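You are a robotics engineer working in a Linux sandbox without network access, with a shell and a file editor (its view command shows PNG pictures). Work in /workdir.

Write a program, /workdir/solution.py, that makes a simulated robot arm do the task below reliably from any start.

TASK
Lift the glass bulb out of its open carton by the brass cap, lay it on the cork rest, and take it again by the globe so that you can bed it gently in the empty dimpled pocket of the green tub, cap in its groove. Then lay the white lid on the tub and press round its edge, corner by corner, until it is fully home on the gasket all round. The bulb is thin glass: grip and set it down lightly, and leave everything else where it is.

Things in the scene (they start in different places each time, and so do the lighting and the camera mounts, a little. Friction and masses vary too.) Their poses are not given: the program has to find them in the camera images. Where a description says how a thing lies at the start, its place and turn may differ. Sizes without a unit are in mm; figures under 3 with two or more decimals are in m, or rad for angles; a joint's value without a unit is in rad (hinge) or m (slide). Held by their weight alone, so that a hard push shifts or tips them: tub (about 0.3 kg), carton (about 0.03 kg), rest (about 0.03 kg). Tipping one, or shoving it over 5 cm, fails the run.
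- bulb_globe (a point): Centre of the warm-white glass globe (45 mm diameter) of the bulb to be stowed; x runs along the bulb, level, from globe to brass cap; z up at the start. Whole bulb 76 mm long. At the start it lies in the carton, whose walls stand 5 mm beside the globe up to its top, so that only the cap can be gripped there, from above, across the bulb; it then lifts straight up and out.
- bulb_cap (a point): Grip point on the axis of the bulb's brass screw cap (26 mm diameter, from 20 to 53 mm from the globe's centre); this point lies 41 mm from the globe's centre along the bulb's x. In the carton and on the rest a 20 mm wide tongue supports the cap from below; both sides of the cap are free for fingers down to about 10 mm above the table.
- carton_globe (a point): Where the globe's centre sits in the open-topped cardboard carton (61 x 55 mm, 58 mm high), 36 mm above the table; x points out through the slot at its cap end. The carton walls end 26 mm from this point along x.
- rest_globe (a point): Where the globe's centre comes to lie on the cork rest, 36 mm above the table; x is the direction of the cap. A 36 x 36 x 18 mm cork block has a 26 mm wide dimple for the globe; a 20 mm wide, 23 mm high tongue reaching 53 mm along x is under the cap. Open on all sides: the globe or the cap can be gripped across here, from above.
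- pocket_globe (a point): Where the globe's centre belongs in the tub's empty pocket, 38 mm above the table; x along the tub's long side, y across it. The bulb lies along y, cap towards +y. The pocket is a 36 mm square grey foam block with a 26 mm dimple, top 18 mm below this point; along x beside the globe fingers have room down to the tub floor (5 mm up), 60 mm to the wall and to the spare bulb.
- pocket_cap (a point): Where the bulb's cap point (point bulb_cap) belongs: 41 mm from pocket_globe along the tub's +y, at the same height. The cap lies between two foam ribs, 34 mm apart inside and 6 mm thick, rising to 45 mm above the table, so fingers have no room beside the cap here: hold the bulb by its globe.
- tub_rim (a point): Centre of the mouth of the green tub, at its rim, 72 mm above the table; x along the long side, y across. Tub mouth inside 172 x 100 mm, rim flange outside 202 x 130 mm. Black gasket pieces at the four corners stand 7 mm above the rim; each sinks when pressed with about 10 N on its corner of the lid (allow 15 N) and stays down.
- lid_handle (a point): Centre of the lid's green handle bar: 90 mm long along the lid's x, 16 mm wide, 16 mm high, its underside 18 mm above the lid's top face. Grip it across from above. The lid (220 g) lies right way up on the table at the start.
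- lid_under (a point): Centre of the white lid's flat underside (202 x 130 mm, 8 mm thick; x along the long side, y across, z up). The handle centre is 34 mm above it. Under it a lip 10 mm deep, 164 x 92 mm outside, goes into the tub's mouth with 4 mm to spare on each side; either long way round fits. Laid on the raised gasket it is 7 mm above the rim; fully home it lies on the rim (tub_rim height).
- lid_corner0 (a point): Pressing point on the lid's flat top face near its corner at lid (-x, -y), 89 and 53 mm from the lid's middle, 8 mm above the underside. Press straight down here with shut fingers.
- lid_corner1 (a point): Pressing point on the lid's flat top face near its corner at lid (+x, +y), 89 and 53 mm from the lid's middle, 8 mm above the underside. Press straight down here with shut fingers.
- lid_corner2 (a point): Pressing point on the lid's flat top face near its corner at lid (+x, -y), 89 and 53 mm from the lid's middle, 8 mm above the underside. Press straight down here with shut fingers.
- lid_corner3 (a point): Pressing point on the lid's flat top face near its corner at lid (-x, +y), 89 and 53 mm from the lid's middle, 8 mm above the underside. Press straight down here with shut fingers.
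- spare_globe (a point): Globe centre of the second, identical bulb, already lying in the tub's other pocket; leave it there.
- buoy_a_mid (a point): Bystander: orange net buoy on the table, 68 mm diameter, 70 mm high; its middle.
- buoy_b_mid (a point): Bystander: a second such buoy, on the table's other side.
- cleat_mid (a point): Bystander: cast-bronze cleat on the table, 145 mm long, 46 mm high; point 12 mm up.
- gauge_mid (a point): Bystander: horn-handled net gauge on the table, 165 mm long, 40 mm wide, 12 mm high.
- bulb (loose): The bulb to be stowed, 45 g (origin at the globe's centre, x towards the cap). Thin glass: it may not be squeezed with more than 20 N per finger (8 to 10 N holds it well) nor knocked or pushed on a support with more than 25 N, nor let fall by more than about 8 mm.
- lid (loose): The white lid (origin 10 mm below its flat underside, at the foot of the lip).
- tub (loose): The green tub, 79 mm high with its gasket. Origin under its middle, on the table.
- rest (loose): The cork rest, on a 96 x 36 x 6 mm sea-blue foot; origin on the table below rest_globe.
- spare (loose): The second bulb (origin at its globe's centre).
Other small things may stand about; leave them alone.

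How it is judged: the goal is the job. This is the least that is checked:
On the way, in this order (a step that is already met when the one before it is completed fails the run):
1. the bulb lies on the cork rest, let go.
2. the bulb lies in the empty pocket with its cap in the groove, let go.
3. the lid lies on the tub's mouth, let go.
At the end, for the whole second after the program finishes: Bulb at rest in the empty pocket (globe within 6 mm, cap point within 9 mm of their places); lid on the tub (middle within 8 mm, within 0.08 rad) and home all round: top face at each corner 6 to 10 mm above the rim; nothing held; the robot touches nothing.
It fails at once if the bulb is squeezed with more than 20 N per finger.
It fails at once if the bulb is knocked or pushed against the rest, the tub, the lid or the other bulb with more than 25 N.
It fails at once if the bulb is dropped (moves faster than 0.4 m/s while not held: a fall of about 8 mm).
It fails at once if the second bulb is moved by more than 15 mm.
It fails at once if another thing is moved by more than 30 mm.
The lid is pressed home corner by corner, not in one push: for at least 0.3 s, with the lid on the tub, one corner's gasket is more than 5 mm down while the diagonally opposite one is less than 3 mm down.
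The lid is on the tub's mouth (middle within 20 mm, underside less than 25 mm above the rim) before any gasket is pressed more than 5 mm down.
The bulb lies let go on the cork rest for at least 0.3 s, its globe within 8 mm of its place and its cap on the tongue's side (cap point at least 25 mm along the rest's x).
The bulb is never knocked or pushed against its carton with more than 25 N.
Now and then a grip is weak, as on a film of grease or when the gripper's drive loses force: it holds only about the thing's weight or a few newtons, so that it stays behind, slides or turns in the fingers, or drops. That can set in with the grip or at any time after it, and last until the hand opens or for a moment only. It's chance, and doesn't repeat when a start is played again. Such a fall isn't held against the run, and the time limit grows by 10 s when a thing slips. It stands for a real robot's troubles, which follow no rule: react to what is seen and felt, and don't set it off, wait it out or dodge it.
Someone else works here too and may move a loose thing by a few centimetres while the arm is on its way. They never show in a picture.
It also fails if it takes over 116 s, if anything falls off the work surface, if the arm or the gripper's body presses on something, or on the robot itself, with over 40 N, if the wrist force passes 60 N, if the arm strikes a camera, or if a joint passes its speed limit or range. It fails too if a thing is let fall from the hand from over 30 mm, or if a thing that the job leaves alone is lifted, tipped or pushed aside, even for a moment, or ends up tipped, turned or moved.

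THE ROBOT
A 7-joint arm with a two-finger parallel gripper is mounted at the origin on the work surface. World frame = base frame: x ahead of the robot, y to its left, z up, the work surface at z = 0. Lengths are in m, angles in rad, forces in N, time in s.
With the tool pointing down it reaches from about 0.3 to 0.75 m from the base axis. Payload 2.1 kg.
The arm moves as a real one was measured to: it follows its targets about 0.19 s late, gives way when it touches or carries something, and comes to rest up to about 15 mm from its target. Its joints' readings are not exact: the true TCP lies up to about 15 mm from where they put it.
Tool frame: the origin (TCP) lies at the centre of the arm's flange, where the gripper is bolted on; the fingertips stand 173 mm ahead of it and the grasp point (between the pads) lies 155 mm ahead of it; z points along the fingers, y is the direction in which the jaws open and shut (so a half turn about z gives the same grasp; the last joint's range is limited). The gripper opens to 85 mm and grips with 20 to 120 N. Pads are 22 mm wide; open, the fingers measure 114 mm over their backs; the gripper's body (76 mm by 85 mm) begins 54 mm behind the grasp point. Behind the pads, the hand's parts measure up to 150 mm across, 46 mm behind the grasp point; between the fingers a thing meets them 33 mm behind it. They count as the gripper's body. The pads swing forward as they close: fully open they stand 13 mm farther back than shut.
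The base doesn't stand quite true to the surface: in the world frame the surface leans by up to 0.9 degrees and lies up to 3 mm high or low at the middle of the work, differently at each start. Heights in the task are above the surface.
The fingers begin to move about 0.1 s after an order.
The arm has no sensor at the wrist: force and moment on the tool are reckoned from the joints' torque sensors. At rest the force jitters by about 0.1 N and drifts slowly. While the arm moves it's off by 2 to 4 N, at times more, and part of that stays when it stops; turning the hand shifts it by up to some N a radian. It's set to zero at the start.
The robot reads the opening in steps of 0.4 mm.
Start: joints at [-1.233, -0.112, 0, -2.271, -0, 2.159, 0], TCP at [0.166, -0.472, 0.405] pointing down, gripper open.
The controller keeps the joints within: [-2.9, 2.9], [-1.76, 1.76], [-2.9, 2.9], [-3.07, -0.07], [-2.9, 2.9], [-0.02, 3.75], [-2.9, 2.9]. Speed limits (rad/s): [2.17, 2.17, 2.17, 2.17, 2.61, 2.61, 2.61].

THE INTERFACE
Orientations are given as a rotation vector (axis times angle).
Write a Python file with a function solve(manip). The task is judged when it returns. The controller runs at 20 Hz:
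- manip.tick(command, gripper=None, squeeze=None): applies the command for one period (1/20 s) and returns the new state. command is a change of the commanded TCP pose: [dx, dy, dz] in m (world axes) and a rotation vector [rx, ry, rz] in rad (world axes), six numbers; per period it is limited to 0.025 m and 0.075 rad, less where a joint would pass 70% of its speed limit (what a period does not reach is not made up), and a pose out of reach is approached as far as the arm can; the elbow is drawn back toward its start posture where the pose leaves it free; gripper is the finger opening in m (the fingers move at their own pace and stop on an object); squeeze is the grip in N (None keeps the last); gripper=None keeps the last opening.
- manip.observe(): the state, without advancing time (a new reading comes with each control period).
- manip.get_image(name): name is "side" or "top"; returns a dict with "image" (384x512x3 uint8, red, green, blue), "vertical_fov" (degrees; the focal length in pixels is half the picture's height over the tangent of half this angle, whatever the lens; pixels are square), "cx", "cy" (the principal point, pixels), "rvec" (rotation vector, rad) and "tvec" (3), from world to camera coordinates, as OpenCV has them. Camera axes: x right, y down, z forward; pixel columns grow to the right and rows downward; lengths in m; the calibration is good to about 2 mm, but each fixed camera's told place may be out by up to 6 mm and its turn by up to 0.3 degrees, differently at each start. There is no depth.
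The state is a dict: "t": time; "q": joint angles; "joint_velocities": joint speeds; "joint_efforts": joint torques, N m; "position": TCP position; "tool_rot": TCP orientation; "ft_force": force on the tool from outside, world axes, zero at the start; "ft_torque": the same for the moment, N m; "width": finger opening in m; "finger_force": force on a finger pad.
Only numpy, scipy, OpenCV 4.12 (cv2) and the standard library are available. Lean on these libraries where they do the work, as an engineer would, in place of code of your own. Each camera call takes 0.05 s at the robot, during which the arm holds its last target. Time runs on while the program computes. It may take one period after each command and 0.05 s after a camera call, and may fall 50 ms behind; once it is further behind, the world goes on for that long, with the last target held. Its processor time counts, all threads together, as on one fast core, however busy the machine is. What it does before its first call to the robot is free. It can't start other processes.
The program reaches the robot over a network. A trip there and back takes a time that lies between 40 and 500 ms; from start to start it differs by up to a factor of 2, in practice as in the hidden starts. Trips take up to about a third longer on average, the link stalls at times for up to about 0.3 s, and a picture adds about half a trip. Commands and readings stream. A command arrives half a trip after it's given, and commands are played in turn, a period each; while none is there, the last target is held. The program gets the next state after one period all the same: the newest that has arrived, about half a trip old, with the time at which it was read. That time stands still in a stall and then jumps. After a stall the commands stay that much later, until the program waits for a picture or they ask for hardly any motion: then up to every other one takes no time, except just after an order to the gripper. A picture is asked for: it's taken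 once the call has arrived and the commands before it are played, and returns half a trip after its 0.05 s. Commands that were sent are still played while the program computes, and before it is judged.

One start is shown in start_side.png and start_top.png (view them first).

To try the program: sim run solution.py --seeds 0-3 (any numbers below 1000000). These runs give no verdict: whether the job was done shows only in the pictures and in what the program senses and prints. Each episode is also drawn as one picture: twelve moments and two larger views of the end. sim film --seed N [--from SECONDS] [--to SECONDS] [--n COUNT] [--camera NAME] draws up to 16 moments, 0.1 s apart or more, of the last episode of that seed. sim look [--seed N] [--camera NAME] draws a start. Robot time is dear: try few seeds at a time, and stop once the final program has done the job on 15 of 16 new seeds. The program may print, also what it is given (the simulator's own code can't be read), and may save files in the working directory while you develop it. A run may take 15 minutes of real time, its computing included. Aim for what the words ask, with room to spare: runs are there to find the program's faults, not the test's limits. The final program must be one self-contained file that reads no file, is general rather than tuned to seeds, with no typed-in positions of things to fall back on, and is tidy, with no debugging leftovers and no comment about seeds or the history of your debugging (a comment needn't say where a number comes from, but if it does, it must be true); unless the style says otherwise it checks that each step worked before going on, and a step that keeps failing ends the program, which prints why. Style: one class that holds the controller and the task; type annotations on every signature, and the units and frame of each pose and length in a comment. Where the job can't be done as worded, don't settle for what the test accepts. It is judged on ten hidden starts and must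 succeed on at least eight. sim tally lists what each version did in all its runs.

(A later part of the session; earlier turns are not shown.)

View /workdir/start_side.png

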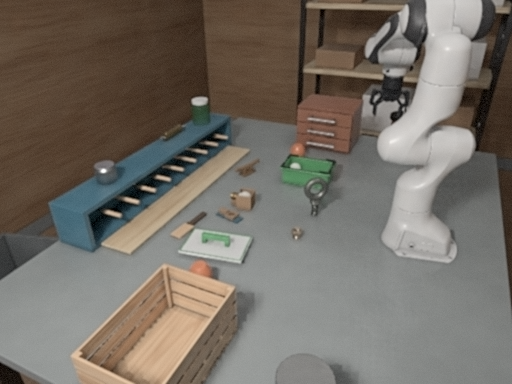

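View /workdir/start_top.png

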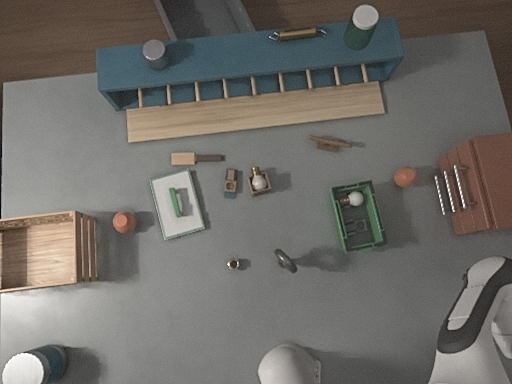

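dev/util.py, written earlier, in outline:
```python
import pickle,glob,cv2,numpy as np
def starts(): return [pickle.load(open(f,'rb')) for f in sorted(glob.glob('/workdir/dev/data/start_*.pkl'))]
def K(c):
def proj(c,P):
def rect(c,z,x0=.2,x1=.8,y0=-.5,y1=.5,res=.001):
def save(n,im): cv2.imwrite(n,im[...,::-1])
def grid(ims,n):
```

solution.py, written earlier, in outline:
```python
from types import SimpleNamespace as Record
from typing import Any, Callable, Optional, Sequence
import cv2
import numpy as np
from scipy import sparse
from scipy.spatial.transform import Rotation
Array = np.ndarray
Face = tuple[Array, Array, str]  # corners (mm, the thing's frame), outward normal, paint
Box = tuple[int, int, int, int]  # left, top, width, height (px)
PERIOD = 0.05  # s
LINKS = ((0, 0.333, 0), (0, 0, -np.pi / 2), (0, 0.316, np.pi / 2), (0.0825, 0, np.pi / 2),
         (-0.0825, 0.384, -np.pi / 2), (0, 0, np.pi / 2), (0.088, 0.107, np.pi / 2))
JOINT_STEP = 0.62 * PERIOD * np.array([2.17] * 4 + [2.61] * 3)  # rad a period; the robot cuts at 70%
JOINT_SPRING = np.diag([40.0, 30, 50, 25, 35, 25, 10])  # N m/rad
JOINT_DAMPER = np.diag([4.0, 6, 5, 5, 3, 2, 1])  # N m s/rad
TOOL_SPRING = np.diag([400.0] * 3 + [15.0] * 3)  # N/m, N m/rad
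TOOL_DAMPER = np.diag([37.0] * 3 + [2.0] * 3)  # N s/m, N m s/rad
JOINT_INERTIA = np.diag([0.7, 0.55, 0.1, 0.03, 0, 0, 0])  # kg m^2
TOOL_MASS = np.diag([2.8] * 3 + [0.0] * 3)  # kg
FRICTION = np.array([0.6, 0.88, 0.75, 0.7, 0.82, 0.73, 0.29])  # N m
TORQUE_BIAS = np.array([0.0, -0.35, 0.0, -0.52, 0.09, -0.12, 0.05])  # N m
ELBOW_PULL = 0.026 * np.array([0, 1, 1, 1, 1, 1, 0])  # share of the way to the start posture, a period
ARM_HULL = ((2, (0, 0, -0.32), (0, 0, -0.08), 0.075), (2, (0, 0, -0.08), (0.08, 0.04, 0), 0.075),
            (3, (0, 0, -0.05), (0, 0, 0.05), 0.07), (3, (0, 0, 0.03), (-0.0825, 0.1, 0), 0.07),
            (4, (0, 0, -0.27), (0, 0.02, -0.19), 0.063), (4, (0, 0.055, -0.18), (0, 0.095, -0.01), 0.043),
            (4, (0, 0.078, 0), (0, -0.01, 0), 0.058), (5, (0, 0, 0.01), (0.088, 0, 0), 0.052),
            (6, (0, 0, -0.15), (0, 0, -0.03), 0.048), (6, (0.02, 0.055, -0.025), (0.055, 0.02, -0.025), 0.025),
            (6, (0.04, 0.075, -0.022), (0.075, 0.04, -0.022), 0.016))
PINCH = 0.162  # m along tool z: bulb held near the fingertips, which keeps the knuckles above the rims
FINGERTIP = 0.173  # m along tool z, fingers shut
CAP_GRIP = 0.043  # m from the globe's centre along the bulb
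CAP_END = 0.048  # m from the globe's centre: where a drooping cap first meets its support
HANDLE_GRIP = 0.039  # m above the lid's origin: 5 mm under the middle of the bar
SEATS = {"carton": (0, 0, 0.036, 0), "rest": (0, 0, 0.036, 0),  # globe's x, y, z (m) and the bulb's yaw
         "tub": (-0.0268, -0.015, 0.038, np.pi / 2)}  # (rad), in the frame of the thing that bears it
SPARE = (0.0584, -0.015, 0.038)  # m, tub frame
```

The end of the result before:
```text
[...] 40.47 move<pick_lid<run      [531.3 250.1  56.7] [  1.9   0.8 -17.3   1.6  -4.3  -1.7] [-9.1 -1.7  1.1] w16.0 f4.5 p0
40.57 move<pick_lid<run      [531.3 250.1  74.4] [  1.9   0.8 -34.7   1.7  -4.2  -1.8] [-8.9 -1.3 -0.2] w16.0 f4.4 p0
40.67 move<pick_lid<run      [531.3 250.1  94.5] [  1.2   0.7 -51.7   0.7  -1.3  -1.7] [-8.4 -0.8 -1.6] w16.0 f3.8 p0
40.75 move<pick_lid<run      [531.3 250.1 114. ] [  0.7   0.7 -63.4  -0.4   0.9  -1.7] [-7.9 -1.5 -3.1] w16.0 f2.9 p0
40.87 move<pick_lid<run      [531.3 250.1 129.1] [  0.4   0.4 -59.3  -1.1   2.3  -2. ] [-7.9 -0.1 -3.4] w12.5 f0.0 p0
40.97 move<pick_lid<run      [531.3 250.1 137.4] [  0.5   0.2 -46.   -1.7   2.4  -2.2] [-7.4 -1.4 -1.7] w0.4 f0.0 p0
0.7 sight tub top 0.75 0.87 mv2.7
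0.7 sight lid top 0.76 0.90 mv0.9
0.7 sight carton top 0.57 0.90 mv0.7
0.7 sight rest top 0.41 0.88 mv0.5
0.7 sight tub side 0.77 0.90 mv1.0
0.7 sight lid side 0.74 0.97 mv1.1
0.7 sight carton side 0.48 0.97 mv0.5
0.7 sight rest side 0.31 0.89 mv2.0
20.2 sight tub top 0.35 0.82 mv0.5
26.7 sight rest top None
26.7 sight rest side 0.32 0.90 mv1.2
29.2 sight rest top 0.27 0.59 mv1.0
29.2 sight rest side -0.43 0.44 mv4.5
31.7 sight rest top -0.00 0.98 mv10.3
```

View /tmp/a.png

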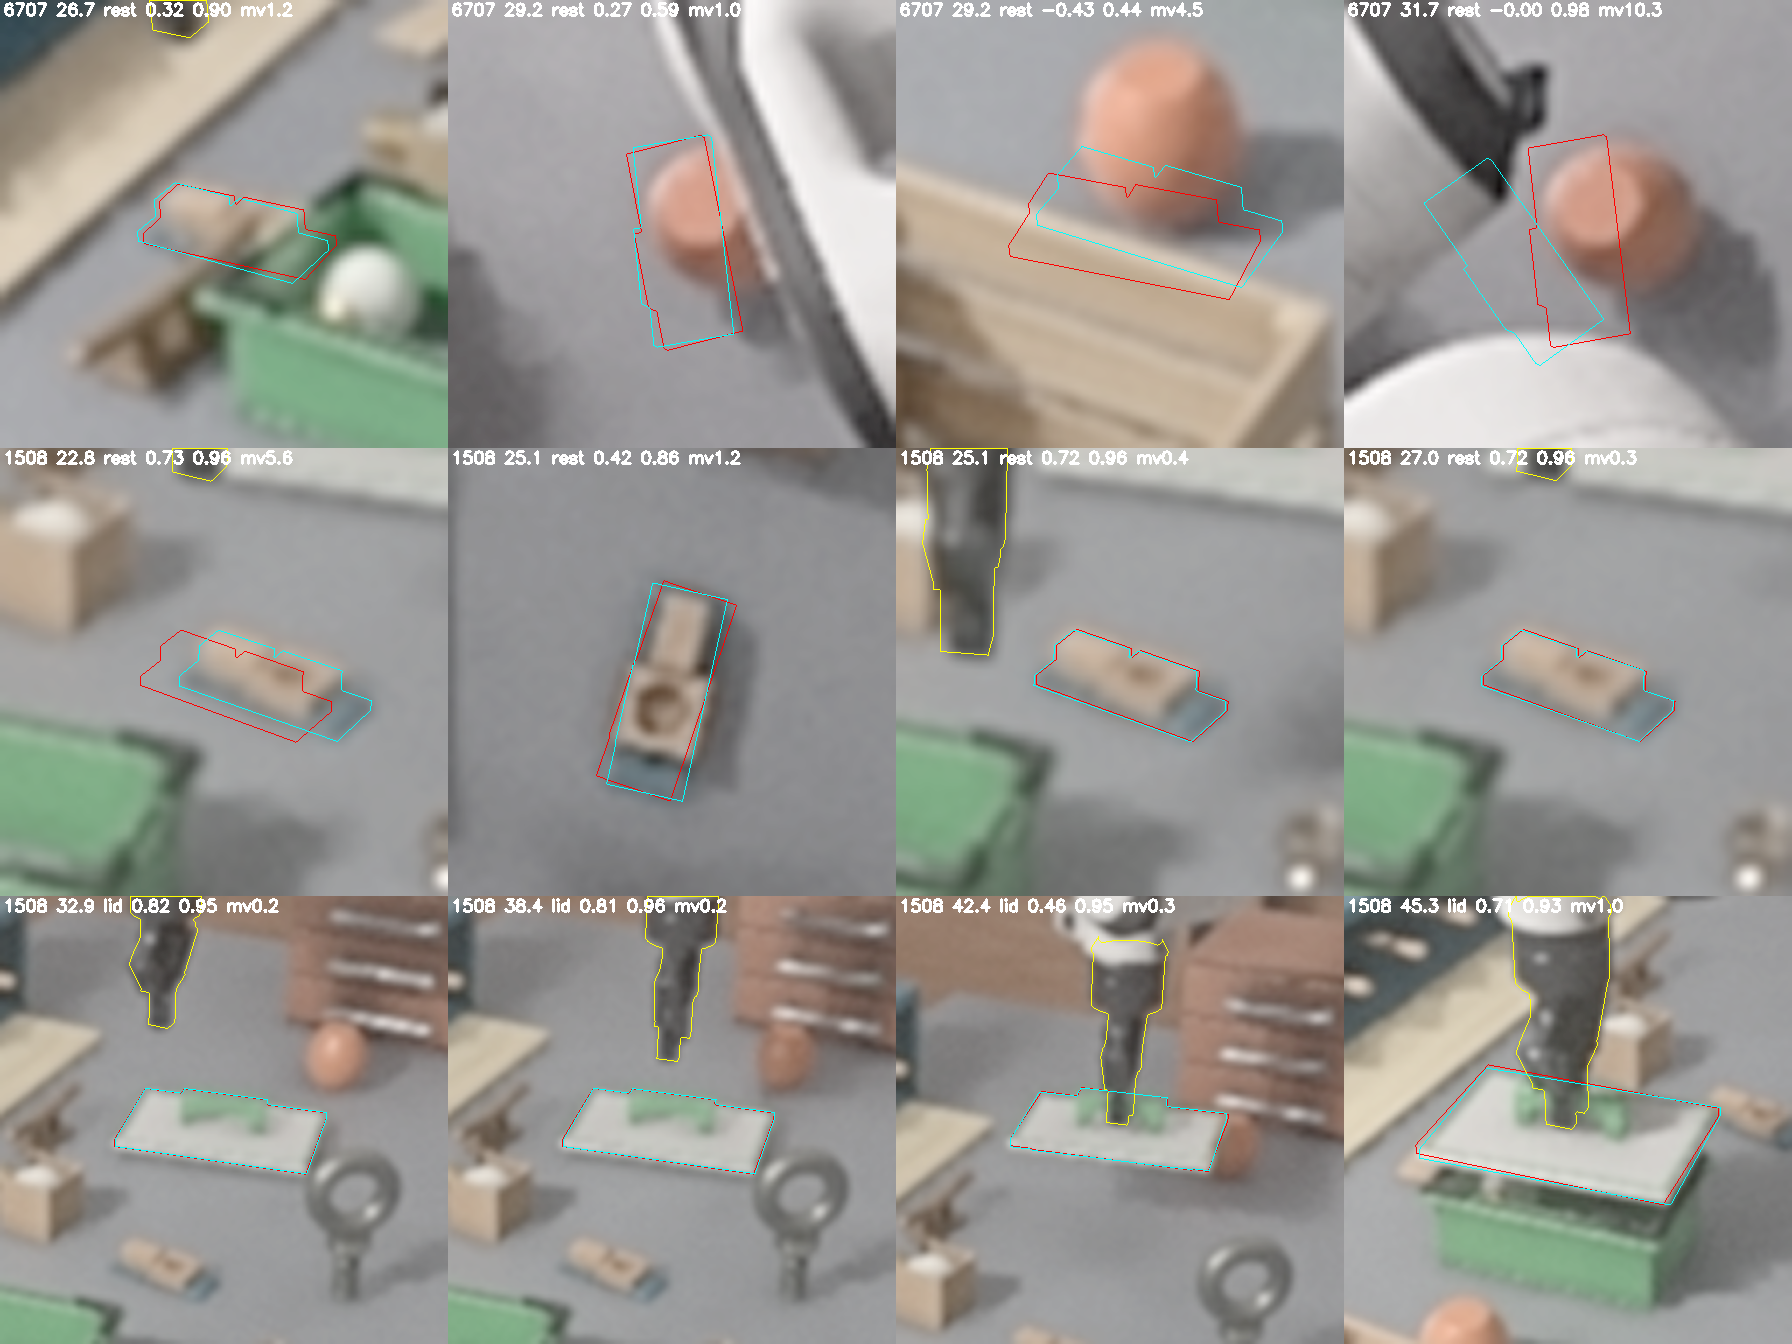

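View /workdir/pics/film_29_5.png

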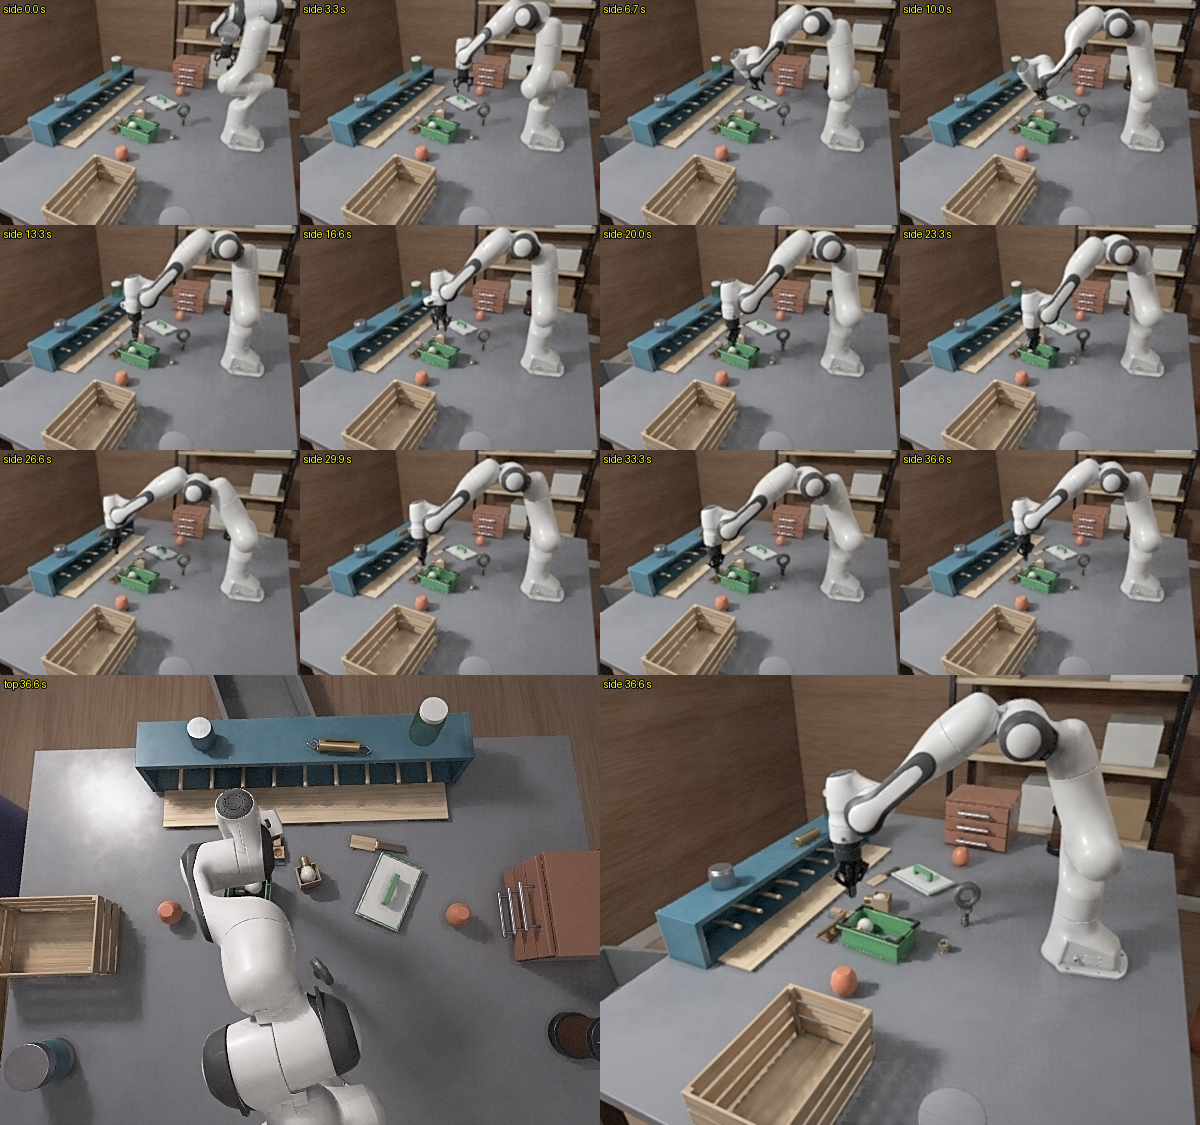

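```bash
cd /workdir/dev; mkdir -p cal; for n in 2484 6707 8550 1508; do cp logs/$n.pkl cal/; done; cat > c1.py <<'E'
import sys;sys.path.insert(0,'/workdir')
import solution as S, numpy as np, pickle, glob, cv2
from util import save,grid
np.set_printoptions(precision=2,suppress=True,linewidth=220)
class F:
    def observe(s): return s.st
    def get_image(s,n): s.st=s.p[n][1];return s.p[n][0]
def episodes():
    for f in sorted(glob.glob('cal/*.pkl')):
        L=pickle.load(open(f,'rb'));P=L['pics'];held=lambda p:L['ticks'][p['i']-1]['held'] if p['i'] else None
        t=[]
        for (name,p,q,force),i in zip(L.get('touch',[]),range(9)): t.append((name,p,q,force))
        yield f,[dict(top=(a['shot'],a['s']),side=(b['shot'],b['s']),held=held(a)) for a,b in zip(P[::2],P[1::2])],t
    for f in sorted(glob.glob('probe2_*.pkl')):
        yield f,[dict(top=(i['top'],i['s1']),side=(i['side'],i['s']),held=None) for i in pickle.load(open(f,'rb'))[1]],[]
KEY=np.array([(0,0,.03),(0,0,.14)])
def hand_fit(b,cam):
    v=b.view(cam);tool=b.tool(v.q);ac=v.frame[:3,:3]@tool[:3,:3]
    axes=np.array([[*ac[0],0,0,0],[*ac[1],0,0,0],[0,0,0,*ac[2]]]);sh=S.model(S.hand_faces(b.state['width']))
    free=np.ones(v.image.shape[:2],bool)
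    if cam=='top':
        hf=S.hand_faces;S.hand_faces=lambda w:S.box(0,1,0,1,0,1,'link');free=~b.arm_pixels(v,v.q);S.hand_faces=hf
        if (S.silhouette(v,sh,tool)&free).sum()<350: return None
    return S.locate(v,sh,[tool],axes,5,free,True),v,tool,sh,free
if __name__=='__main__':
  runs=[];tiles=[]
  for f,looks,touch in episodes():
    m=F();m.p=looks[0];m.st=looks[0]['top'][1];b=S.BulbPacker(m);b.wait=lambda *a:None;b.take_pictures();names=("tub","lid","carton","rest")
    R=S.Record(f=f,obj=[],disc=[],hand=[],touch=touch);lf=b.learn_fit
    def rec(cam,fit,where): R.obj.append((cur,cam,fit));return lf(cam,fit,where)
    b.learn_fit=rec
    for cur in names: b.find(cur)
    for cur in names: b.measure(cur,'side',6)
    b.learn_fit=lf
    for k,lk in enumerate(looks[1:]):
        m.p=lk;b.take_pictures();top=b.view('top');w=np.r_[top.q[:6],0];e=S.apply(b.tool(w),S.WRIST_DISC);s=S.find_disc(top,e,14)
        if s is not None: R.disc.append((w,S.project(top,e).mean(0)+s))
        lean=np.arccos(-b.tool(top.q)[2,2]);ly=b.tool(top.q)[1,2]
        if not lk['held']:
          for cam in('top','side'):
            if (cam=='side' and ly<-.2) or (cam=='top' and ly>-.2): continue
            r=hand_fit(b,cam)
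            if r and r[0].explained>.7:
                fit,v,tool,sh,free=r;fit.ly=ly;fit.k=k;R.hand.append((cam,v.q,fit,b.state['width'],v,free))
                if cam=='top':
                    c=S.project(v,S.apply(tool,(0,0,.11))).round();Z=6;Rr=30
                    t=cv2.resize(cv2.getRectSubPix(v.image,(2*Rr,2*Rr),tuple(c)),None,fx=Z,fy=Z,interpolation=cv2.INTER_CUBIC);t=(255*(t/255)**.6).astype(np.uint8)
                    z=S.Record(frame=v.frame,focal=v.focal*Z,centre=(v.centre-c+Rr)*Z-.5)
                    mm=(S.draw(z,sh,fit.pose,(0,0,2*Rr*Z,2*Rr*Z),sh.colours[:,3:])[...,0]>.5).astype(np.uint8);cv2.drawContours(t,cv2.findContours(mm,1,1)[0],-1,(0,255,255),1)
                    mm=cv2.resize(cv2.getRectSubPix(free.astype(np.uint8),(2*Rr,2*Rr),tuple(c)),None,fx=Z,fy=Z,interpolation=0);cv2.drawContours(t,cv2.findContours(mm,1,1)[0],-1,(255,0,0),1);tiles.append(t)
        if abs(ly)<.2 and not lk['held']:
            b.measure_arm()
            for c,p in b.pictures.items():
                v=b.view(c);cl=cv2.dilate(np.uint8(b.arm_pixels(v,v.q)),np.ones((15,15),np.uint8))==0;p.plate=p.plate.copy();p.plate[cl]=p.image[cl]
    R.anchors=b.anchors;R.x=b.estimate;R.pictures=b.pictures;runs.append(R);print(f,len(R.obj),len(R.disc),[h[0][0] for h in R.hand])
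  pickle.dump(runs,open('meas2.pkl','wb'));save('/tmp/a.png',grid(tiles[:15],5))
E
cat > c2.py <<'E'
import sys;sys.path.insert(0,'/workdir')
import solution as S, numpy as np, pickle
from scipy.optimize import least_squares
np.set_printoptions(precision=2,suppress=True,linewidth=250)
runs=pickle.load(open('meas2.pkl','rb'))
SD=S.PRIOR.copy();SD[:7]=.007
for n in('carton','rest','tub','lid'): SD[S.SLOTS[n]]=S.ON_TABLE
idx=np.flatnonzero(SD)
def one(R,x,g):
    b=S.BulbPacker.__new__(S.BulbPacker);b.anchors=R.anchors;b.pictures=R.pictures;b.held=None;b.estimate=np.zeros(len(SD));b.estimate[idx]=x*SD[idx];V={c:b.view(c) for c in('top','side')}
    def e(cam,fit,T,extra=0):
        r=fit.to_values@(S.project(V[cam],S.apply(T,fit.points)).ravel()-fit.pixels);return r,np.linalg.solve(np.linalg.cholesky(fit.noise+extra),r)
    o=[e(c,f,b.where(n)) for n,c,f in R.obj]
    h=[e(c,f,b.tool(q)@S.pose((0,0,1e-3*g[3+(c=='top')])),np.diag([.1,.1,4])*(1+30*(f.ly>.2))) for c,q,f,*_ in R.hand]
    d=np.array([S.project(V['top'],S.apply(b.tool(q),S.WRIST_DISC+g[:3]*1e-3)).mean(0)-uv for q,uv in R.disc])
    t=np.array([(S.apply(b.tool(q),(0,0,.173))[2]-p[2])*1e3 for n,p,q,f in R.touch])
    return o,h,d,t
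def r1(R,x,g):
    o,h,d,t=one(R,x,g);return np.concatenate([x,*[a[1] for a in o+h],d.ravel()/.15,t/.4])
G=5;g=np.zeros(G);X=np.zeros((len(runs),len(idx)))
for it in range(4):
    Hs=np.eye(G)/100;gs=-g/100;parts=[]
    for R,x in zip(runs,X):
        r=r1(R,x,g);J=np.array([(r1(R,x+d[G:],g+d[:G])-r)/.01 for d in .01*np.eye(G+len(x))]).T
        w=1/(1+(r/2.5)**2) if it else np.ones(len(r));w[:len(x)]=1
        H=J.T@(J*w[:,None]);b=-J.T@(w*r);K=H[:G,G:]@np.linalg.inv(H[G:,G:]);Hs+=H[:G,:G]-K@H[G:,:G];gs+=b[:G]-K@b[G:];parts.append((H,b))
    dg=np.linalg.solve(Hs,gs);g+=dg
    for x,(H,b) in zip(X,parts): x+=np.linalg.solve(H[G:,G:],b[G:]-H[G:,:G]@dg)
print('disc xyz, hand z side, top',g,'+-',np.sqrt(np.diag(np.linalg.inv(Hs))))
for R,x in zip(runs,X):
    o,h,d,t=one(R,x,g);R.x=np.zeros(len(SD));R.x[idx]=x*SD[idx];print(R.f[:10],(x*SD[idx])[:22]*1e3,'touch',t,'disc',d.std(0))
    print('   obj',[(n[0]+c[0],*(a[0][:2]/2).round(1).tolist()) for (n,c,f),a in zip(R.obj,o)])
    print('   hand',[(H[0][0],*(a[0][:2]/2).round(1).tolist()) for H,a in zip(R.hand,h)])
pickle.dump(runs,open('meas3.pkl','wb'))
E
export OMP_NUM_THREADS=1; python3 c1.py; python3 c2.py
```

View /tmp/a.png

```text
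cal/1508.pkl 8 13 ['s', 't', 't', 't', 's', 's', 's', 's', 's', 's', 's', 's']
cal/2484.pkl 8 12 ['s', 't', 't', 't', 's', 's', 's', 's', 's', 's']
cal/6707.pkl 8 9 ['s', 't', 't', 't', 's', 's', 's', 's', 's', 's', 's']
cal/8550.pkl 8 10 ['s', 't', 't', 't', 's', 's', 's', 's', 's', 's']
probe2_1799215716250096901.pkl 8 13 ['s', 's', 's', 's', 's', 's', 's', 's', 't', 's', 's', 's', 's']
probe2_1799215718538354542.pkl 8 13 ['s', 's', 's', 's', 's', 's', 's', 's', 't', 's', 's', 's', 's']
probe2_1799215721405848289.pkl 8 13 ['s', 's', 's', 's', 's', 's', 's', 's', 't', 's', 's', 's', 's']
probe2_1799215721850198247.pkl 8 13 ['s', 's', 's', 's', 's', 's', 's', 's', 't', 's', 's', 's', 's']
disc xyz, hand z side, top [ 2.36  4.15  2.62 -6.   -3.41] +- [0.36 0.34 0.3  0.41 0.6 ]
cal/1508.p [  0.29  -0.1    3.61  -8.75   6.55 -12.11  -2.51   0.1   -5.4    4.5    2.33   1.06  -0.81  -3.36   1.25  -2.73   3.51  -5.36   2.48   5.53   1.86   2.54] touch [ 0.14  0.22 -0.09] disc [0.22 0.12]
   obj [('tt', -0.1, 0.1), ('lt', -0.0, -0.1), ('ct', -0.1, -0.1), ('rt', -0.1, 0.1), ('ts', 0.1, -0.2), ('ls', 0.1, 0.2), ('cs', 0.2, 0.1), ('rs', 0.1, -0.3)]
   hand [('s', -0.3, -0.0), ('t', 0.8, -0.4), ('t', -0.3, -0.1), ('t', -0.1, -0.9), ('s', 0.1, 0.2), ('s', 0.1, 0.0), ('s', -0.0, 0.0), ('s', 0.3, 0.1), ('s', -0.0, 0.1), ('s', 0.1, 0.1), ('s', 0.1, -0.1), ('s', 0.1, -0.1)]
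cal/2484.p [ -7.94   2.84   9.5   -9.72   7.58 -11.34  -2.52   1.24   9.25  -0.02   1.51   0.32   3.35  -1.35  -0.88  -1.93   0.8   -2.12  -2.1    3.64   0.55   2.24] touch [-0.22  0.12 -0.04] disc [0.16 0.14]
   obj [('tt', -0.0, 0.1), ('lt', -0.3, 0.1), ('ct', -0.1, -0.1), ('rt', -0.1, 0.1), ('ts', 0.0, -0.2), ('ls', 0.4, -0.1), ('cs', 0.0, 0.4), ('rs', 0.1, -0.1)]
   hand [('s', -0.2, -0.1), ('t', 0.5, -0.4), ('t', -0.6, -0.4), ('t', 0.1, -0.4), ('s', 0.2, 0.1), ('s', 0.1, -0.0), ('s', -0.1, -0.0), ('s', 0.2, -0.0), ('s', 0.0, -0.0), ('s', 0.2, -0.1)]
cal/6707.p [-0.87  1.56  2.47 -8.82  7.17 -7.58 -0.89 -1.15 11.94  2.41  0.82 -1.11 -3.84  0.4  -0.51 -2.83  0.35  0.41  1.56  0.48  2.41  0.83] touch [-0.03] disc [0.14 0.13]
   obj [('tt', -0.1, -0.1), ('lt', 0.1, 0.0), ('ct', -0.0, 0.0), ('rt', 0.2, 0.1), ('ts', 0.1, 0.3), ('ls', -0.2, -0.1), ('cs', 0.1, -0.1), ('rs', -0.9, -0.5)]
   hand [('s', -0.1, -0.1), ('t', 0.6, -0.3), ('t', -0.5, -0.2), ('t', 0.1, -0.1), ('s', 0.1, 0.3), ('s', 0.0, -0.1), ('s', -0.1, 0.1), ('s', 0.9, 0.2), ('s', 0.5, 0.3), ('s', -0.6, -0.3), ('s', 0.1, -0.2)]
cal/8550.p [ 4.76  0.12 -3.53 -9.99  4.9  -6.5  -1.87  2.8   3.1   6.13  1.35 -2.47  0.11 -1.24 -0.92  3.52  2.99  0.74  2.   -0.06 -1.28 -0.23] touch [-0.09  0.22  0.01] disc [0.29 0.09]
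   obj [('tt', -0.0, 0.0), ('lt', 0.1, -0.0), ('ct', 0.4, 0.1), ('rt', -0.0, -0.0), ('ts', 0.1, -0.0), ('ls', -0.1, 0.0), ('cs', -0.8, 0.1), ('rs', 0.1, 0.0)]
   hand [('s', -0.1, 0.0), ('t', 0.9, -0.3), ('t', -0.3, -0.3), ('t', -0.0, -0.3), ('s', 0.1, 0.1), ('s', 0.1, -0.2), ('s', 0.1, -0.0), ('s', 0.2, 0.1), ('s', -0.5, 0.2), ('s', 0.2, -0.0)]
probe2_179 [-2.93  6.7   3.13 -9.31  1.46  3.63 -1.3   1.65 -0.17  0.26  0.18 -4.49 -2.06 -0.71  1.51 -2.23 -0.76 -0.79 -2.6   2.5   0.9   1.22] touch [] disc [0.06 0.08]
   obj [('tt', -0.0, -0.0), ('lt', 0.0, 0.1), ('ct', 0.1, 0.0), ('rt', -0.1, 0.0), ('ts', -0.0, 0.1), ('ls', -0.1, -0.1), ('cs', -0.1, -0.0), ('rs', 0.1, -0.1)]
   hand [('s', 0.1, -0.1), ('s', 0.1, -0.1), ('s', 0.3, 0.1), ('s', 0.0, 0.1), ('s', 0.7, -1.3), ('s', -0.2, -0.1), ('s', -0.1, 0.1), ('s', -0.0, 0.2), ('t', 0.6, -0.4), ('s', -0.2, -0.3), ('s', -0.0, -0.1), ('s', 0.2, 0.0), ('s', 0.0, 0.2)]
probe2_179 [-0.17  5.09  3.77 -7.85  3.03  6.24 -1.19  0.2  -0.62  1.71  1.06 -4.02 -2.62  0.87  3.06 -2.24 -1.07 -0.22 -0.62  1.27 -0.99  2.49] touch [] disc [0.09 0.12]
   obj [('tt', 0.0, -0.0), ('lt', 0.1, -0.1), ('ct', -0.1, -0.0), ('rt', -0.1, 0.0), ('ts', -0.0, 0.0), ('ls', -0.1, 0.2), ('cs', 0.2, 0.1), ('rs', 0.1, -0.0)]
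   hand [('s', 0.3, 0.9), ('s', -0.2, -0.4), ('s', -0.1, -0.2), ('s', -0.0, 0.1), ('s', -0.5, 0.4), ('s', 0.0, -0.2), ('s', -0.1, 0.1), ('s', 0.2, 1.2), ('t', 0.1, -0.9), ('s', -0.2, -0.1), ('s', 0.3, 0.1), ('s', -0.4, -0.4), ('s', 0.4, 0.1)]
probe2_179 [-3.83  4.38  6.25 -5.03  0.8   3.73 -0.96 -0.07  2.37 -7.22 -0.    0.22  2.85  0.78 -3.06  0.75  1.9  -0.66  1.48 -1.21  0.09  0.37] touch [] disc [0.08 0.08]
   obj [('tt', 0.1, -0.1), ('lt', -0.0, 0.1), ('ct', -0.1, 0.1), ('rt', -0.0, 0.1), ('ts', -0.1, 0.2), ('ls', 0.1, -0.1), ('cs', 0.1, -0.2), ('rs', 0.3, -1.0)]
   hand [('s', 0.0, 0.1), ('s', -0.1, 0.1), ('s', 0.2, 0.1), ('s', 0.0, 0.1), ('s', 0.9, -1.6), ('s', -0.2, 0.1), ('s', 0.0, -0.1), ('s', 0.2, 0.0), ('t', 1.7, -2.0), ('s', -0.2, -0.3), ('s', 0.1, -0.1), ('s', -0.0, 0.1), ('s', -0.1, -0.1)]
probe2_179 [-2.5   4.64  4.29 -4.57  7.25  1.49 -1.6   1.06  9.66 -2.15  0.14  1.45  2.28 -0.34  0.79 -0.16  1.41  0.42 -0.6   1.55  1.92 -1.6 ] touch [] disc [0.13 0.11]
   obj [('tt', -0.0, -0.0), ('lt', 0.1, -0.0), ('ct', 0.1, -0.0), ('rt', -0.1, 0.1), ('ts', 0.0, 0.1), ('ls', -0.1, 0.0), ('cs', -0.1, 0.1), ('rs', 0.1, -0.2)]
   hand [('s', 0.3, -0.1), ('s', -0.1, -0.3), ('s', 0.3, 0.1), ('s', -0.1, 0.1), ('s', 0.6, -1.6), ('s', -0.2, -0.0), ('s', 0.1, 0.0), ('s', 0.2, 0.0), ('t', 0.5, -0.6), ('s', -0.4, 0.1), ('s', 0.2, -0.0), ('s', -0.2, -0.0), ('s', -0.1, 0.1)]
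```

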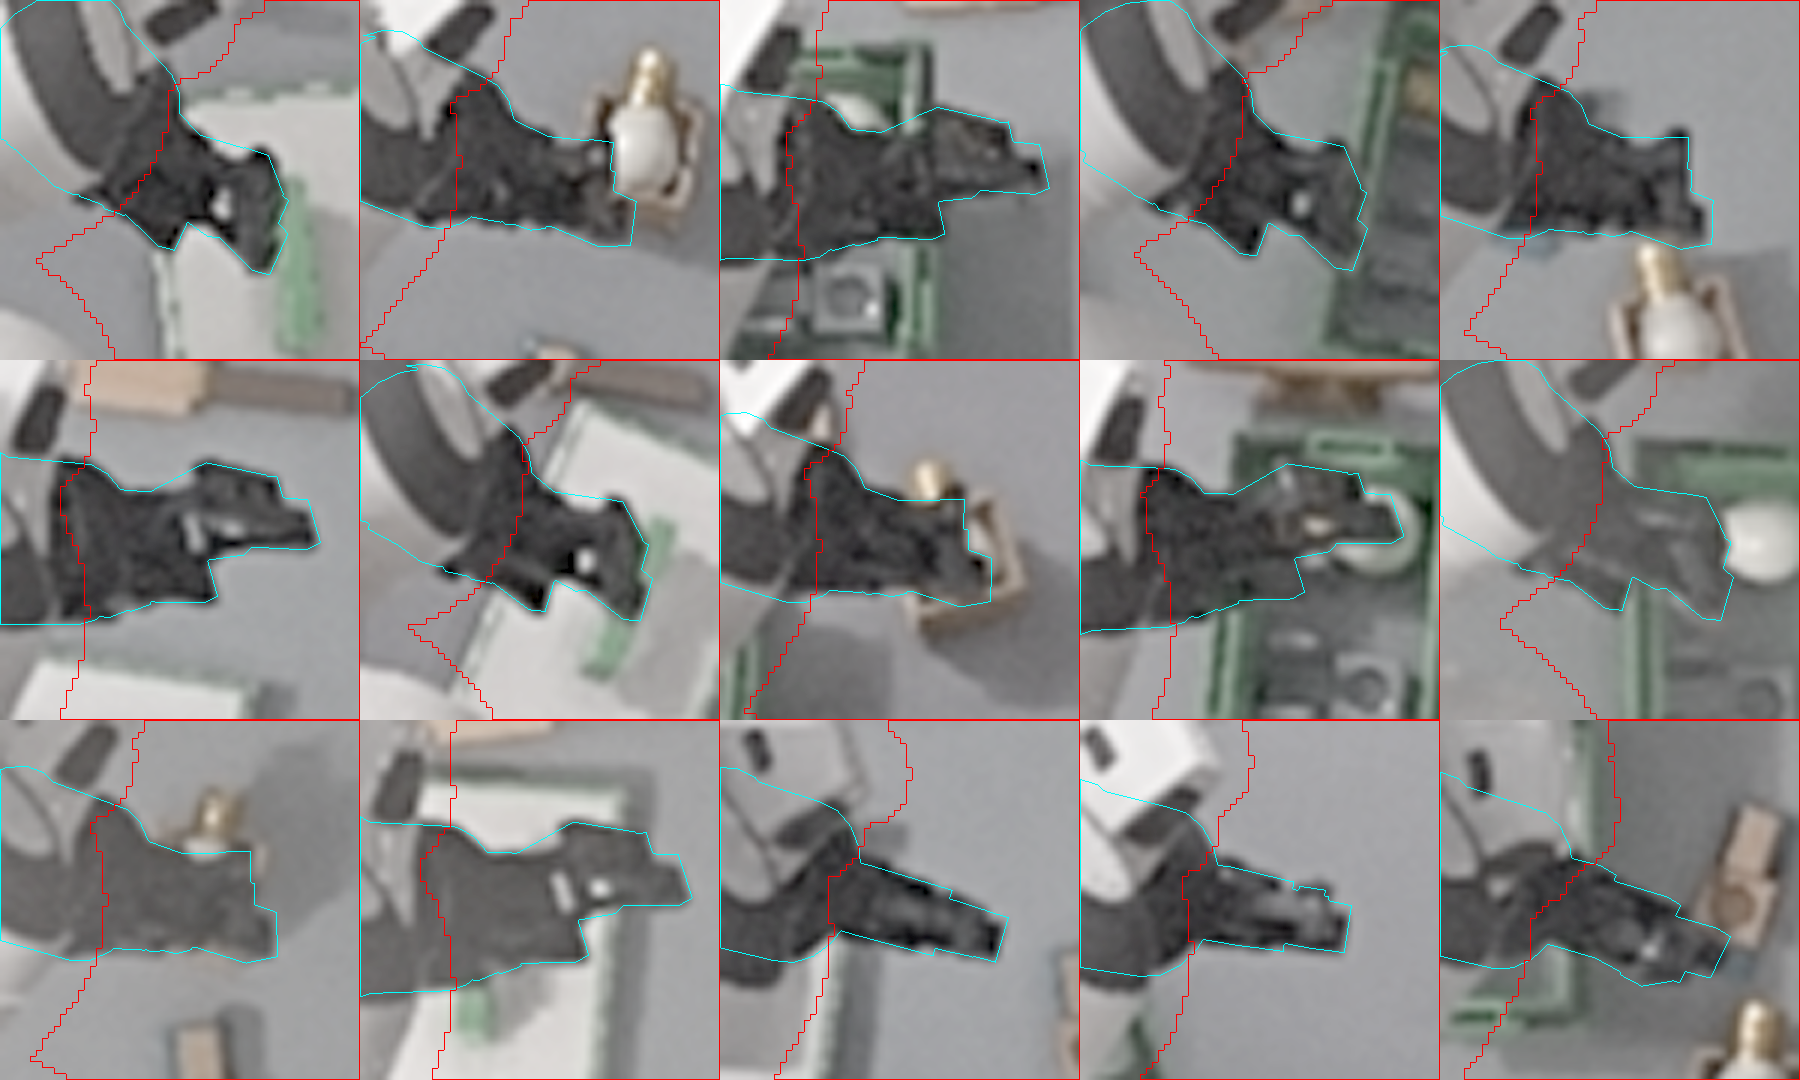

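```bash
cd /workdir/dev; python3 - <<'E'
s=open('c2.py').read()
s=s.replace("def one(R,x,g):","""MS=[4.97,.647,3.23,3.59,1.23,1.67,.735,1.05];CM=[(0,0,-.05),(-.003,-.0287,.0035),(.0275,.0393,-.0665),(-.053,.1044,.0275),(-.012,.041,-.0384),(.06,-.0141,-.0105),(.0105,-.004,-.045),(0,0,.055)]
_c={}
def grav(q):
    k=q.tobytes()
    if k not in _c:
        F=S.link_frames(q);P=[S.apply(F[min(i,6)],c) for i,c in enumerate(CM)]
        _c[k]=np.array([sum(F[j][:3,2]@np.cross(P[i]-F[j][:3,3],(0,0,-9.81*MS[i])) for i in range(j,8)) for j in range(7)])
    return _c[k]
mode=sys.argv[1]
def one(R,x,g):""")
s=s.replace("    def e(cam","""    def tool(q):
        t=grav(q);d=0
        if 'c' in mode: d=d+1e-3*g[5:12]*t/np.array([1,30,5,20,2,2,1])
        if 'b' in mode: d=d+1e-3*g[12:19]*np.tanh(t/.15)
        if 'o' in mode: d=d+1e-3*g[12:19]
        return b.tool(q+d)
    def e(cam""").replace("e(c,f,b.tool(q)","e(c,f,tool(q)").replace("S.apply(b.tool(q)","S.apply(tool(q)").replace("G=5;","G=19;")
s=s.replace("for R,x in zip(runs,X):\n    o,h","print('cost',sum((6.25*np.log1p((r1(R,x,g)/2.5)**2)).sum() for R,x in zip(runs,X)))\nfor R,x in zip(runs,X):\n    o,h").replace("    print('   obj'","    if len(sys.argv)<3: continue\n    print('   obj'")
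open('c2.py','w').write(s)
E
export OMP_NUM_THREADS=1; for m in n c b o; do python3 c2.py $m > /tmp/$m.txt & done; wait; for m in n c b o; do echo $m; cut -c1-260 /tmp/$m.txt; done
```

```text
n
disc xyz, hand z side, top [ 2.36  4.15  2.62 -6.   -3.41  0.    0.    0.    0.    0.    0.    0.    0.    0.    0.    0.    0.    0.    0.  ] +- [ 0.36  0.34  0.3   0.41  0.6  10.   10.   10.   10.   10.   10.   10.   10.   10.   10.   10.   10.   10.   10.  
cost 387.68947098366107
cal/1508.p [  0.29  -0.1    3.61  -8.75   6.55 -12.11  -2.51   0.1   -5.4    4.5    2.33   1.06  -0.81  -3.36   1.25  -2.73   3.51  -5.36   2.48   5.53   1.86   2.54] touch [ 0.14  0.22 -0.09] disc [0.22 0.12]
cal/2484.p [ -7.94   2.84   9.5   -9.72   7.58 -11.34  -2.52   1.24   9.25  -0.02   1.51   0.32   3.35  -1.35  -0.88  -1.93   0.8   -2.12  -2.1    3.64   0.55   2.24] touch [-0.22  0.12 -0.04] disc [0.16 0.14]
cal/6707.p [-0.87  1.56  2.47 -8.82  7.17 -7.58 -0.89 -1.15 11.94  2.41  0.82 -1.11 -3.84  0.4  -0.51 -2.83  0.35  0.41  1.56  0.48  2.41  0.83] touch [-0.03] disc [0.14 0.13]
cal/8550.p [ 4.76  0.12 -3.53 -9.99  4.9  -6.5  -1.87  2.8   3.1   6.13  1.35 -2.47  0.11 -1.24 -0.92  3.52  2.99  0.74  2.   -0.06 -1.28 -0.23] touch [-0.09  0.22  0.01] disc [0.29 0.09]
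probe2_179 [-2.93  6.7   3.13 -9.31  1.46  3.63 -1.3   1.65 -0.17  0.26  0.18 -4.49 -2.06 -0.71  1.51 -2.23 -0.76 -0.79 -2.6   2.5   0.9   1.22] touch [] disc [0.06 0.08]
probe2_179 [-0.17  5.09  3.77 -7.85  3.03  6.24 -1.19  0.2  -0.62  1.71  1.06 -4.02 -2.62  0.87  3.06 -2.24 -1.07 -0.22 -0.62  1.27 -0.99  2.49] touch [] disc [0.09 0.12]
probe2_179 [-3.83  4.38  6.25 -5.03  0.8   3.73 -0.96 -0.07  2.37 -7.22 -0.    0.22  2.85  0.78 -3.06  0.75  1.9  -0.66  1.48 -1.21  0.09  0.37] touch [] disc [0.08 0.08]
probe2_179 [-2.5   4.64  4.29 -4.57  7.25  1.49 -1.6   1.06  9.66 -2.15  0.14  1.45  2.28 -0.34  0.79 -0.16  1.41  0.42 -0.6   1.55  1.92 -1.6 ] touch [] disc [0.13 0.11]
c
disc xyz, hand z side, top [ 3.37  4.48  2.76 -5.92 -3.69  0.   -0.05  0.51  6.63 14.69 -8.98  0.25  0.    0.    0.    0.    0.    0.    0.  ] +- [ 0.45  0.35  0.34  0.44  0.6  10.    0.96  0.62  2.27  4.95  3.05 10.   10.   10.   10.   10.   10.   10.   10.  
cost 364.73188014640755
cal/1508.p [  0.28  -0.94   3.3   -5.33   4.67 -12.46  -2.46   0.49  -6.04   7.03   2.25   1.64  -0.19  -3.06   1.25  -2.95   3.27  -5.41   2.52   5.58   2.09   2.24] touch [ 0.07  0.47 -0.17] disc [0.21 0.11]
cal/2484.p [ -7.71   2.18   8.93  -6.68   5.34 -11.16  -2.24   1.24   9.77   0.6    1.47   0.86   4.24  -1.19  -0.91  -2.28   0.6   -2.28  -1.99   3.43   0.79   2.2 ] touch [-0.19  0.12 -0.06] disc [0.15 0.13]
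cal/6707.p [-0.94  1.18  2.15 -4.98  4.78 -7.84 -0.51 -0.96 11.77  2.61  0.76 -0.77 -3.24  0.51 -0.52 -2.97  0.12  0.42  1.35  0.52  2.58  0.61] touch [-0.02] disc [0.14 0.12]
cal/8550.p [ 4.92 -0.71 -4.   -6.82  2.22 -6.18 -1.64  3.09  3.25  7.63  1.28 -1.89  0.93 -1.03 -1.03  3.37  2.84  0.58  2.11 -0.12 -1.12 -0.42] touch [-0.14  0.48 -0.09] disc [0.28 0.08]
probe2_179 [-3.68  6.17  4.32 -5.1   2.24  0.9  -0.91  1.56 -0.22  0.39 -0.11 -4.31 -1.71 -0.63  1.73 -2.4  -0.89 -0.74 -2.19  2.46  0.95  0.88] touch [] disc [0.07 0.1 ]
probe2_179 [-0.87  4.64  4.84 -3.73  3.65  2.93 -1.13 -0.06 -0.57  1.85  0.75 -3.89 -2.17  0.88  3.34 -2.34 -1.06 -0.07 -0.21  1.2  -0.99  2.33] touch [] disc [0.1  0.12]
probe2_179 [-4.65  3.91  7.65 -0.96  2.52  0.83 -1.05 -0.31  2.18 -7.18 -0.33  0.46  3.34  0.93 -2.77  0.7   1.87 -0.5   1.93 -1.26  0.09  0.03] touch [] disc [0.06 0.1 ]
probe2_179 [-2.84  4.22  4.75 -0.82  6.55 -0.15 -1.54  0.97  9.5  -2.04 -0.13  1.7   2.91 -0.3   0.95 -0.35  1.28  0.44 -0.21  1.44  2.04 -1.91] touch [] disc [0.12 0.12]
b
disc xyz, hand z side, top [ 2.69  4.43  2.22 -6.05 -3.51  0.    0.    0.    0.    0.    0.    0.    0.    3.27 -0.    8.85  5.17  0.15  2.37] +- [ 0.49  0.36  0.4   0.43  0.77 10.   10.   10.   10.   10.   10.   10.   10.    2.51  0.11  2.55  1.29  4.04  9.92
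cost 361.088506303014
cal/1508.p [ 0.35 -3.13  2.82 -2.1   5.32 -7.44 -2.64 -0.44 -5.55  5.3   2.03  1.4  -0.27 -3.23  1.59 -2.78  3.66 -5.34  2.29  5.29  1.92  2.87] touch [ 0.08  0.29 -0.14] disc [0.21 0.1 ]
cal/2484.p [-7.57 -0.1   8.35 -3.22  5.97 -6.34 -2.48  0.57  9.36  0.26  1.21  0.67  3.89 -1.22 -0.53 -2.04  0.94 -2.17 -2.27  3.31  0.64  2.65] touch [-0.25  0.1  -0.06] disc [0.16 0.13]
cal/6707.p [-0.79 -1.21  1.81 -1.19  6.39 -3.91 -0.51 -1.43 11.45  1.92  0.62 -1.23 -3.79  0.23 -0.35 -2.85  0.39  0.42  1.36  0.36  2.46  0.98] touch [-0.06] disc [0.14 0.12]
cal/8550.p [ 4.95 -2.83 -4.47 -3.54  2.78 -1.26 -1.81  2.2   3.19  7.14  0.8  -2.09  0.73 -1.13 -0.35  3.58  3.21  0.81  1.85 -0.31 -1.26  0.06] touch [-0.14  0.28 -0.03] disc [0.29 0.07]
probe2_179 [-3.61  3.62  3.89 -1.12  3.84  4.67 -0.83  1.44  0.15  0.32  0.09 -5.08 -2.46 -1.23  1.6  -2.2  -0.6  -0.66 -2.46  2.46  0.83  1.28] touch [] disc [0.06 0.1 ]
probe2_179 [-0.84  2.13  4.64  0.34  5.47  6.59 -1.   -0.14 -0.21  1.7   0.79 -4.7  -2.94  0.24  3.27 -2.21 -0.86  0.01 -0.41  1.2  -1.07  2.6 ] touch [] disc [0.1  0.12]
probe2_179 [-4.62  1.33  7.23  3.08  3.6   4.26 -0.87 -0.4   2.62 -7.37 -0.14 -0.35  2.53  0.28 -2.95  0.83  2.12 -0.47  1.7  -1.29 -0.    0.46] touch [] disc [0.07 0.08]
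probe2_179 [-2.74  1.8   4.39  3.41  8.24  3.35 -1.47  0.86 10.03 -2.21  0.15  0.89  2.1  -0.91  0.67 -0.16  1.5   0.52 -0.44  1.44  1.92 -1.51] touch [] disc [0.11 0.12]
o
disc xyz, hand z side, top [  1.1    1.82   1.87  -6.11  -3.72   0.     0.     0.     0.     0.     0.     0.    -2.46   2.93   3.68  -6.41  21.01  -8.42 -19.41] +- [ 0.48  0.6   0.39  0.42  0.75 10.   10.   10.   10.   10.   10.   10.    2.64  2.5   2.62  2.5
cost 342.0701073545546
cal/1508.p [ 0.64 -2.76  1.45 -0.91  2.42 -9.43 -2.13 -0.02 -5.26  4.28  2.34  1.2  -0.8  -3.62  1.23 -2.76  3.43 -5.39  2.4   5.39  2.09  2.23] touch [ 0.16  0.18 -0.08] disc [0.24 0.13]
cal/2484.p [-7.44 -0.2   7.07 -2.05  3.15 -8.24 -1.79  1.37  9.22 -0.07  1.55  0.5   3.25 -1.56 -0.88 -2.05  0.63 -2.25 -2.2   3.56  0.85  1.86] touch [-0.23  0.13 -0.03] disc [0.15 0.14]
cal/6707.p [ 0.43 -1.31 -0.77 -0.57  2.59 -4.57 -0.26 -0.92 11.97  2.55  0.73 -1.03 -4.1   0.22 -0.44 -2.81  0.13  0.29  1.33  0.48  2.65  0.52] touch [-0.02] disc [0.14 0.13]
cal/8550.p [ 5.74 -2.9  -6.44 -2.4   0.51 -3.1  -1.24  2.88  3.05  5.77  1.44 -2.36  0.07 -1.61 -1.03  3.55  2.9   0.61  1.75 -0.18 -1.01 -0.53] touch [-0.08  0.18  0.02] disc [0.3 0.1]
probe2_179 [-0.63  3.66 -1.18 -1.88 -1.48  5.78 -0.88  1.48 -0.14  0.41  0.15 -4.11 -2.01 -0.73  1.71 -2.08 -0.73 -0.89 -2.56  2.33  1.13  1.05] touch [] disc [0.07 0.06]
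probe2_179 [ 2.1   2.1  -0.66 -0.51 -0.25  7.53 -1.15 -0.11 -0.55  1.82  1.17 -3.72 -2.5   0.79  3.18 -2.05 -0.91 -0.12 -0.49  1.16 -0.79  2.46] touch [] disc [0.09 0.09]
probe2_179 [-1.72  1.31  2.26  2.29 -0.98  4.77 -1.09 -0.41  2.34 -7.27 -0.04  0.57  2.98  0.77 -2.86  1.02  2.13 -0.61  1.72 -1.38  0.23  0.29] touch [] disc [0.1  0.07]
probe2_179 [-0.32  1.54  0.07  2.88  4.33  3.13 -0.97  0.87  9.7  -2.05  0.04  1.74  2.27 -0.41  1.   -0.01  1.5   0.36 -0.46  1.4   2.12 -1.71] touch [] disc [0.13 0.09]
```

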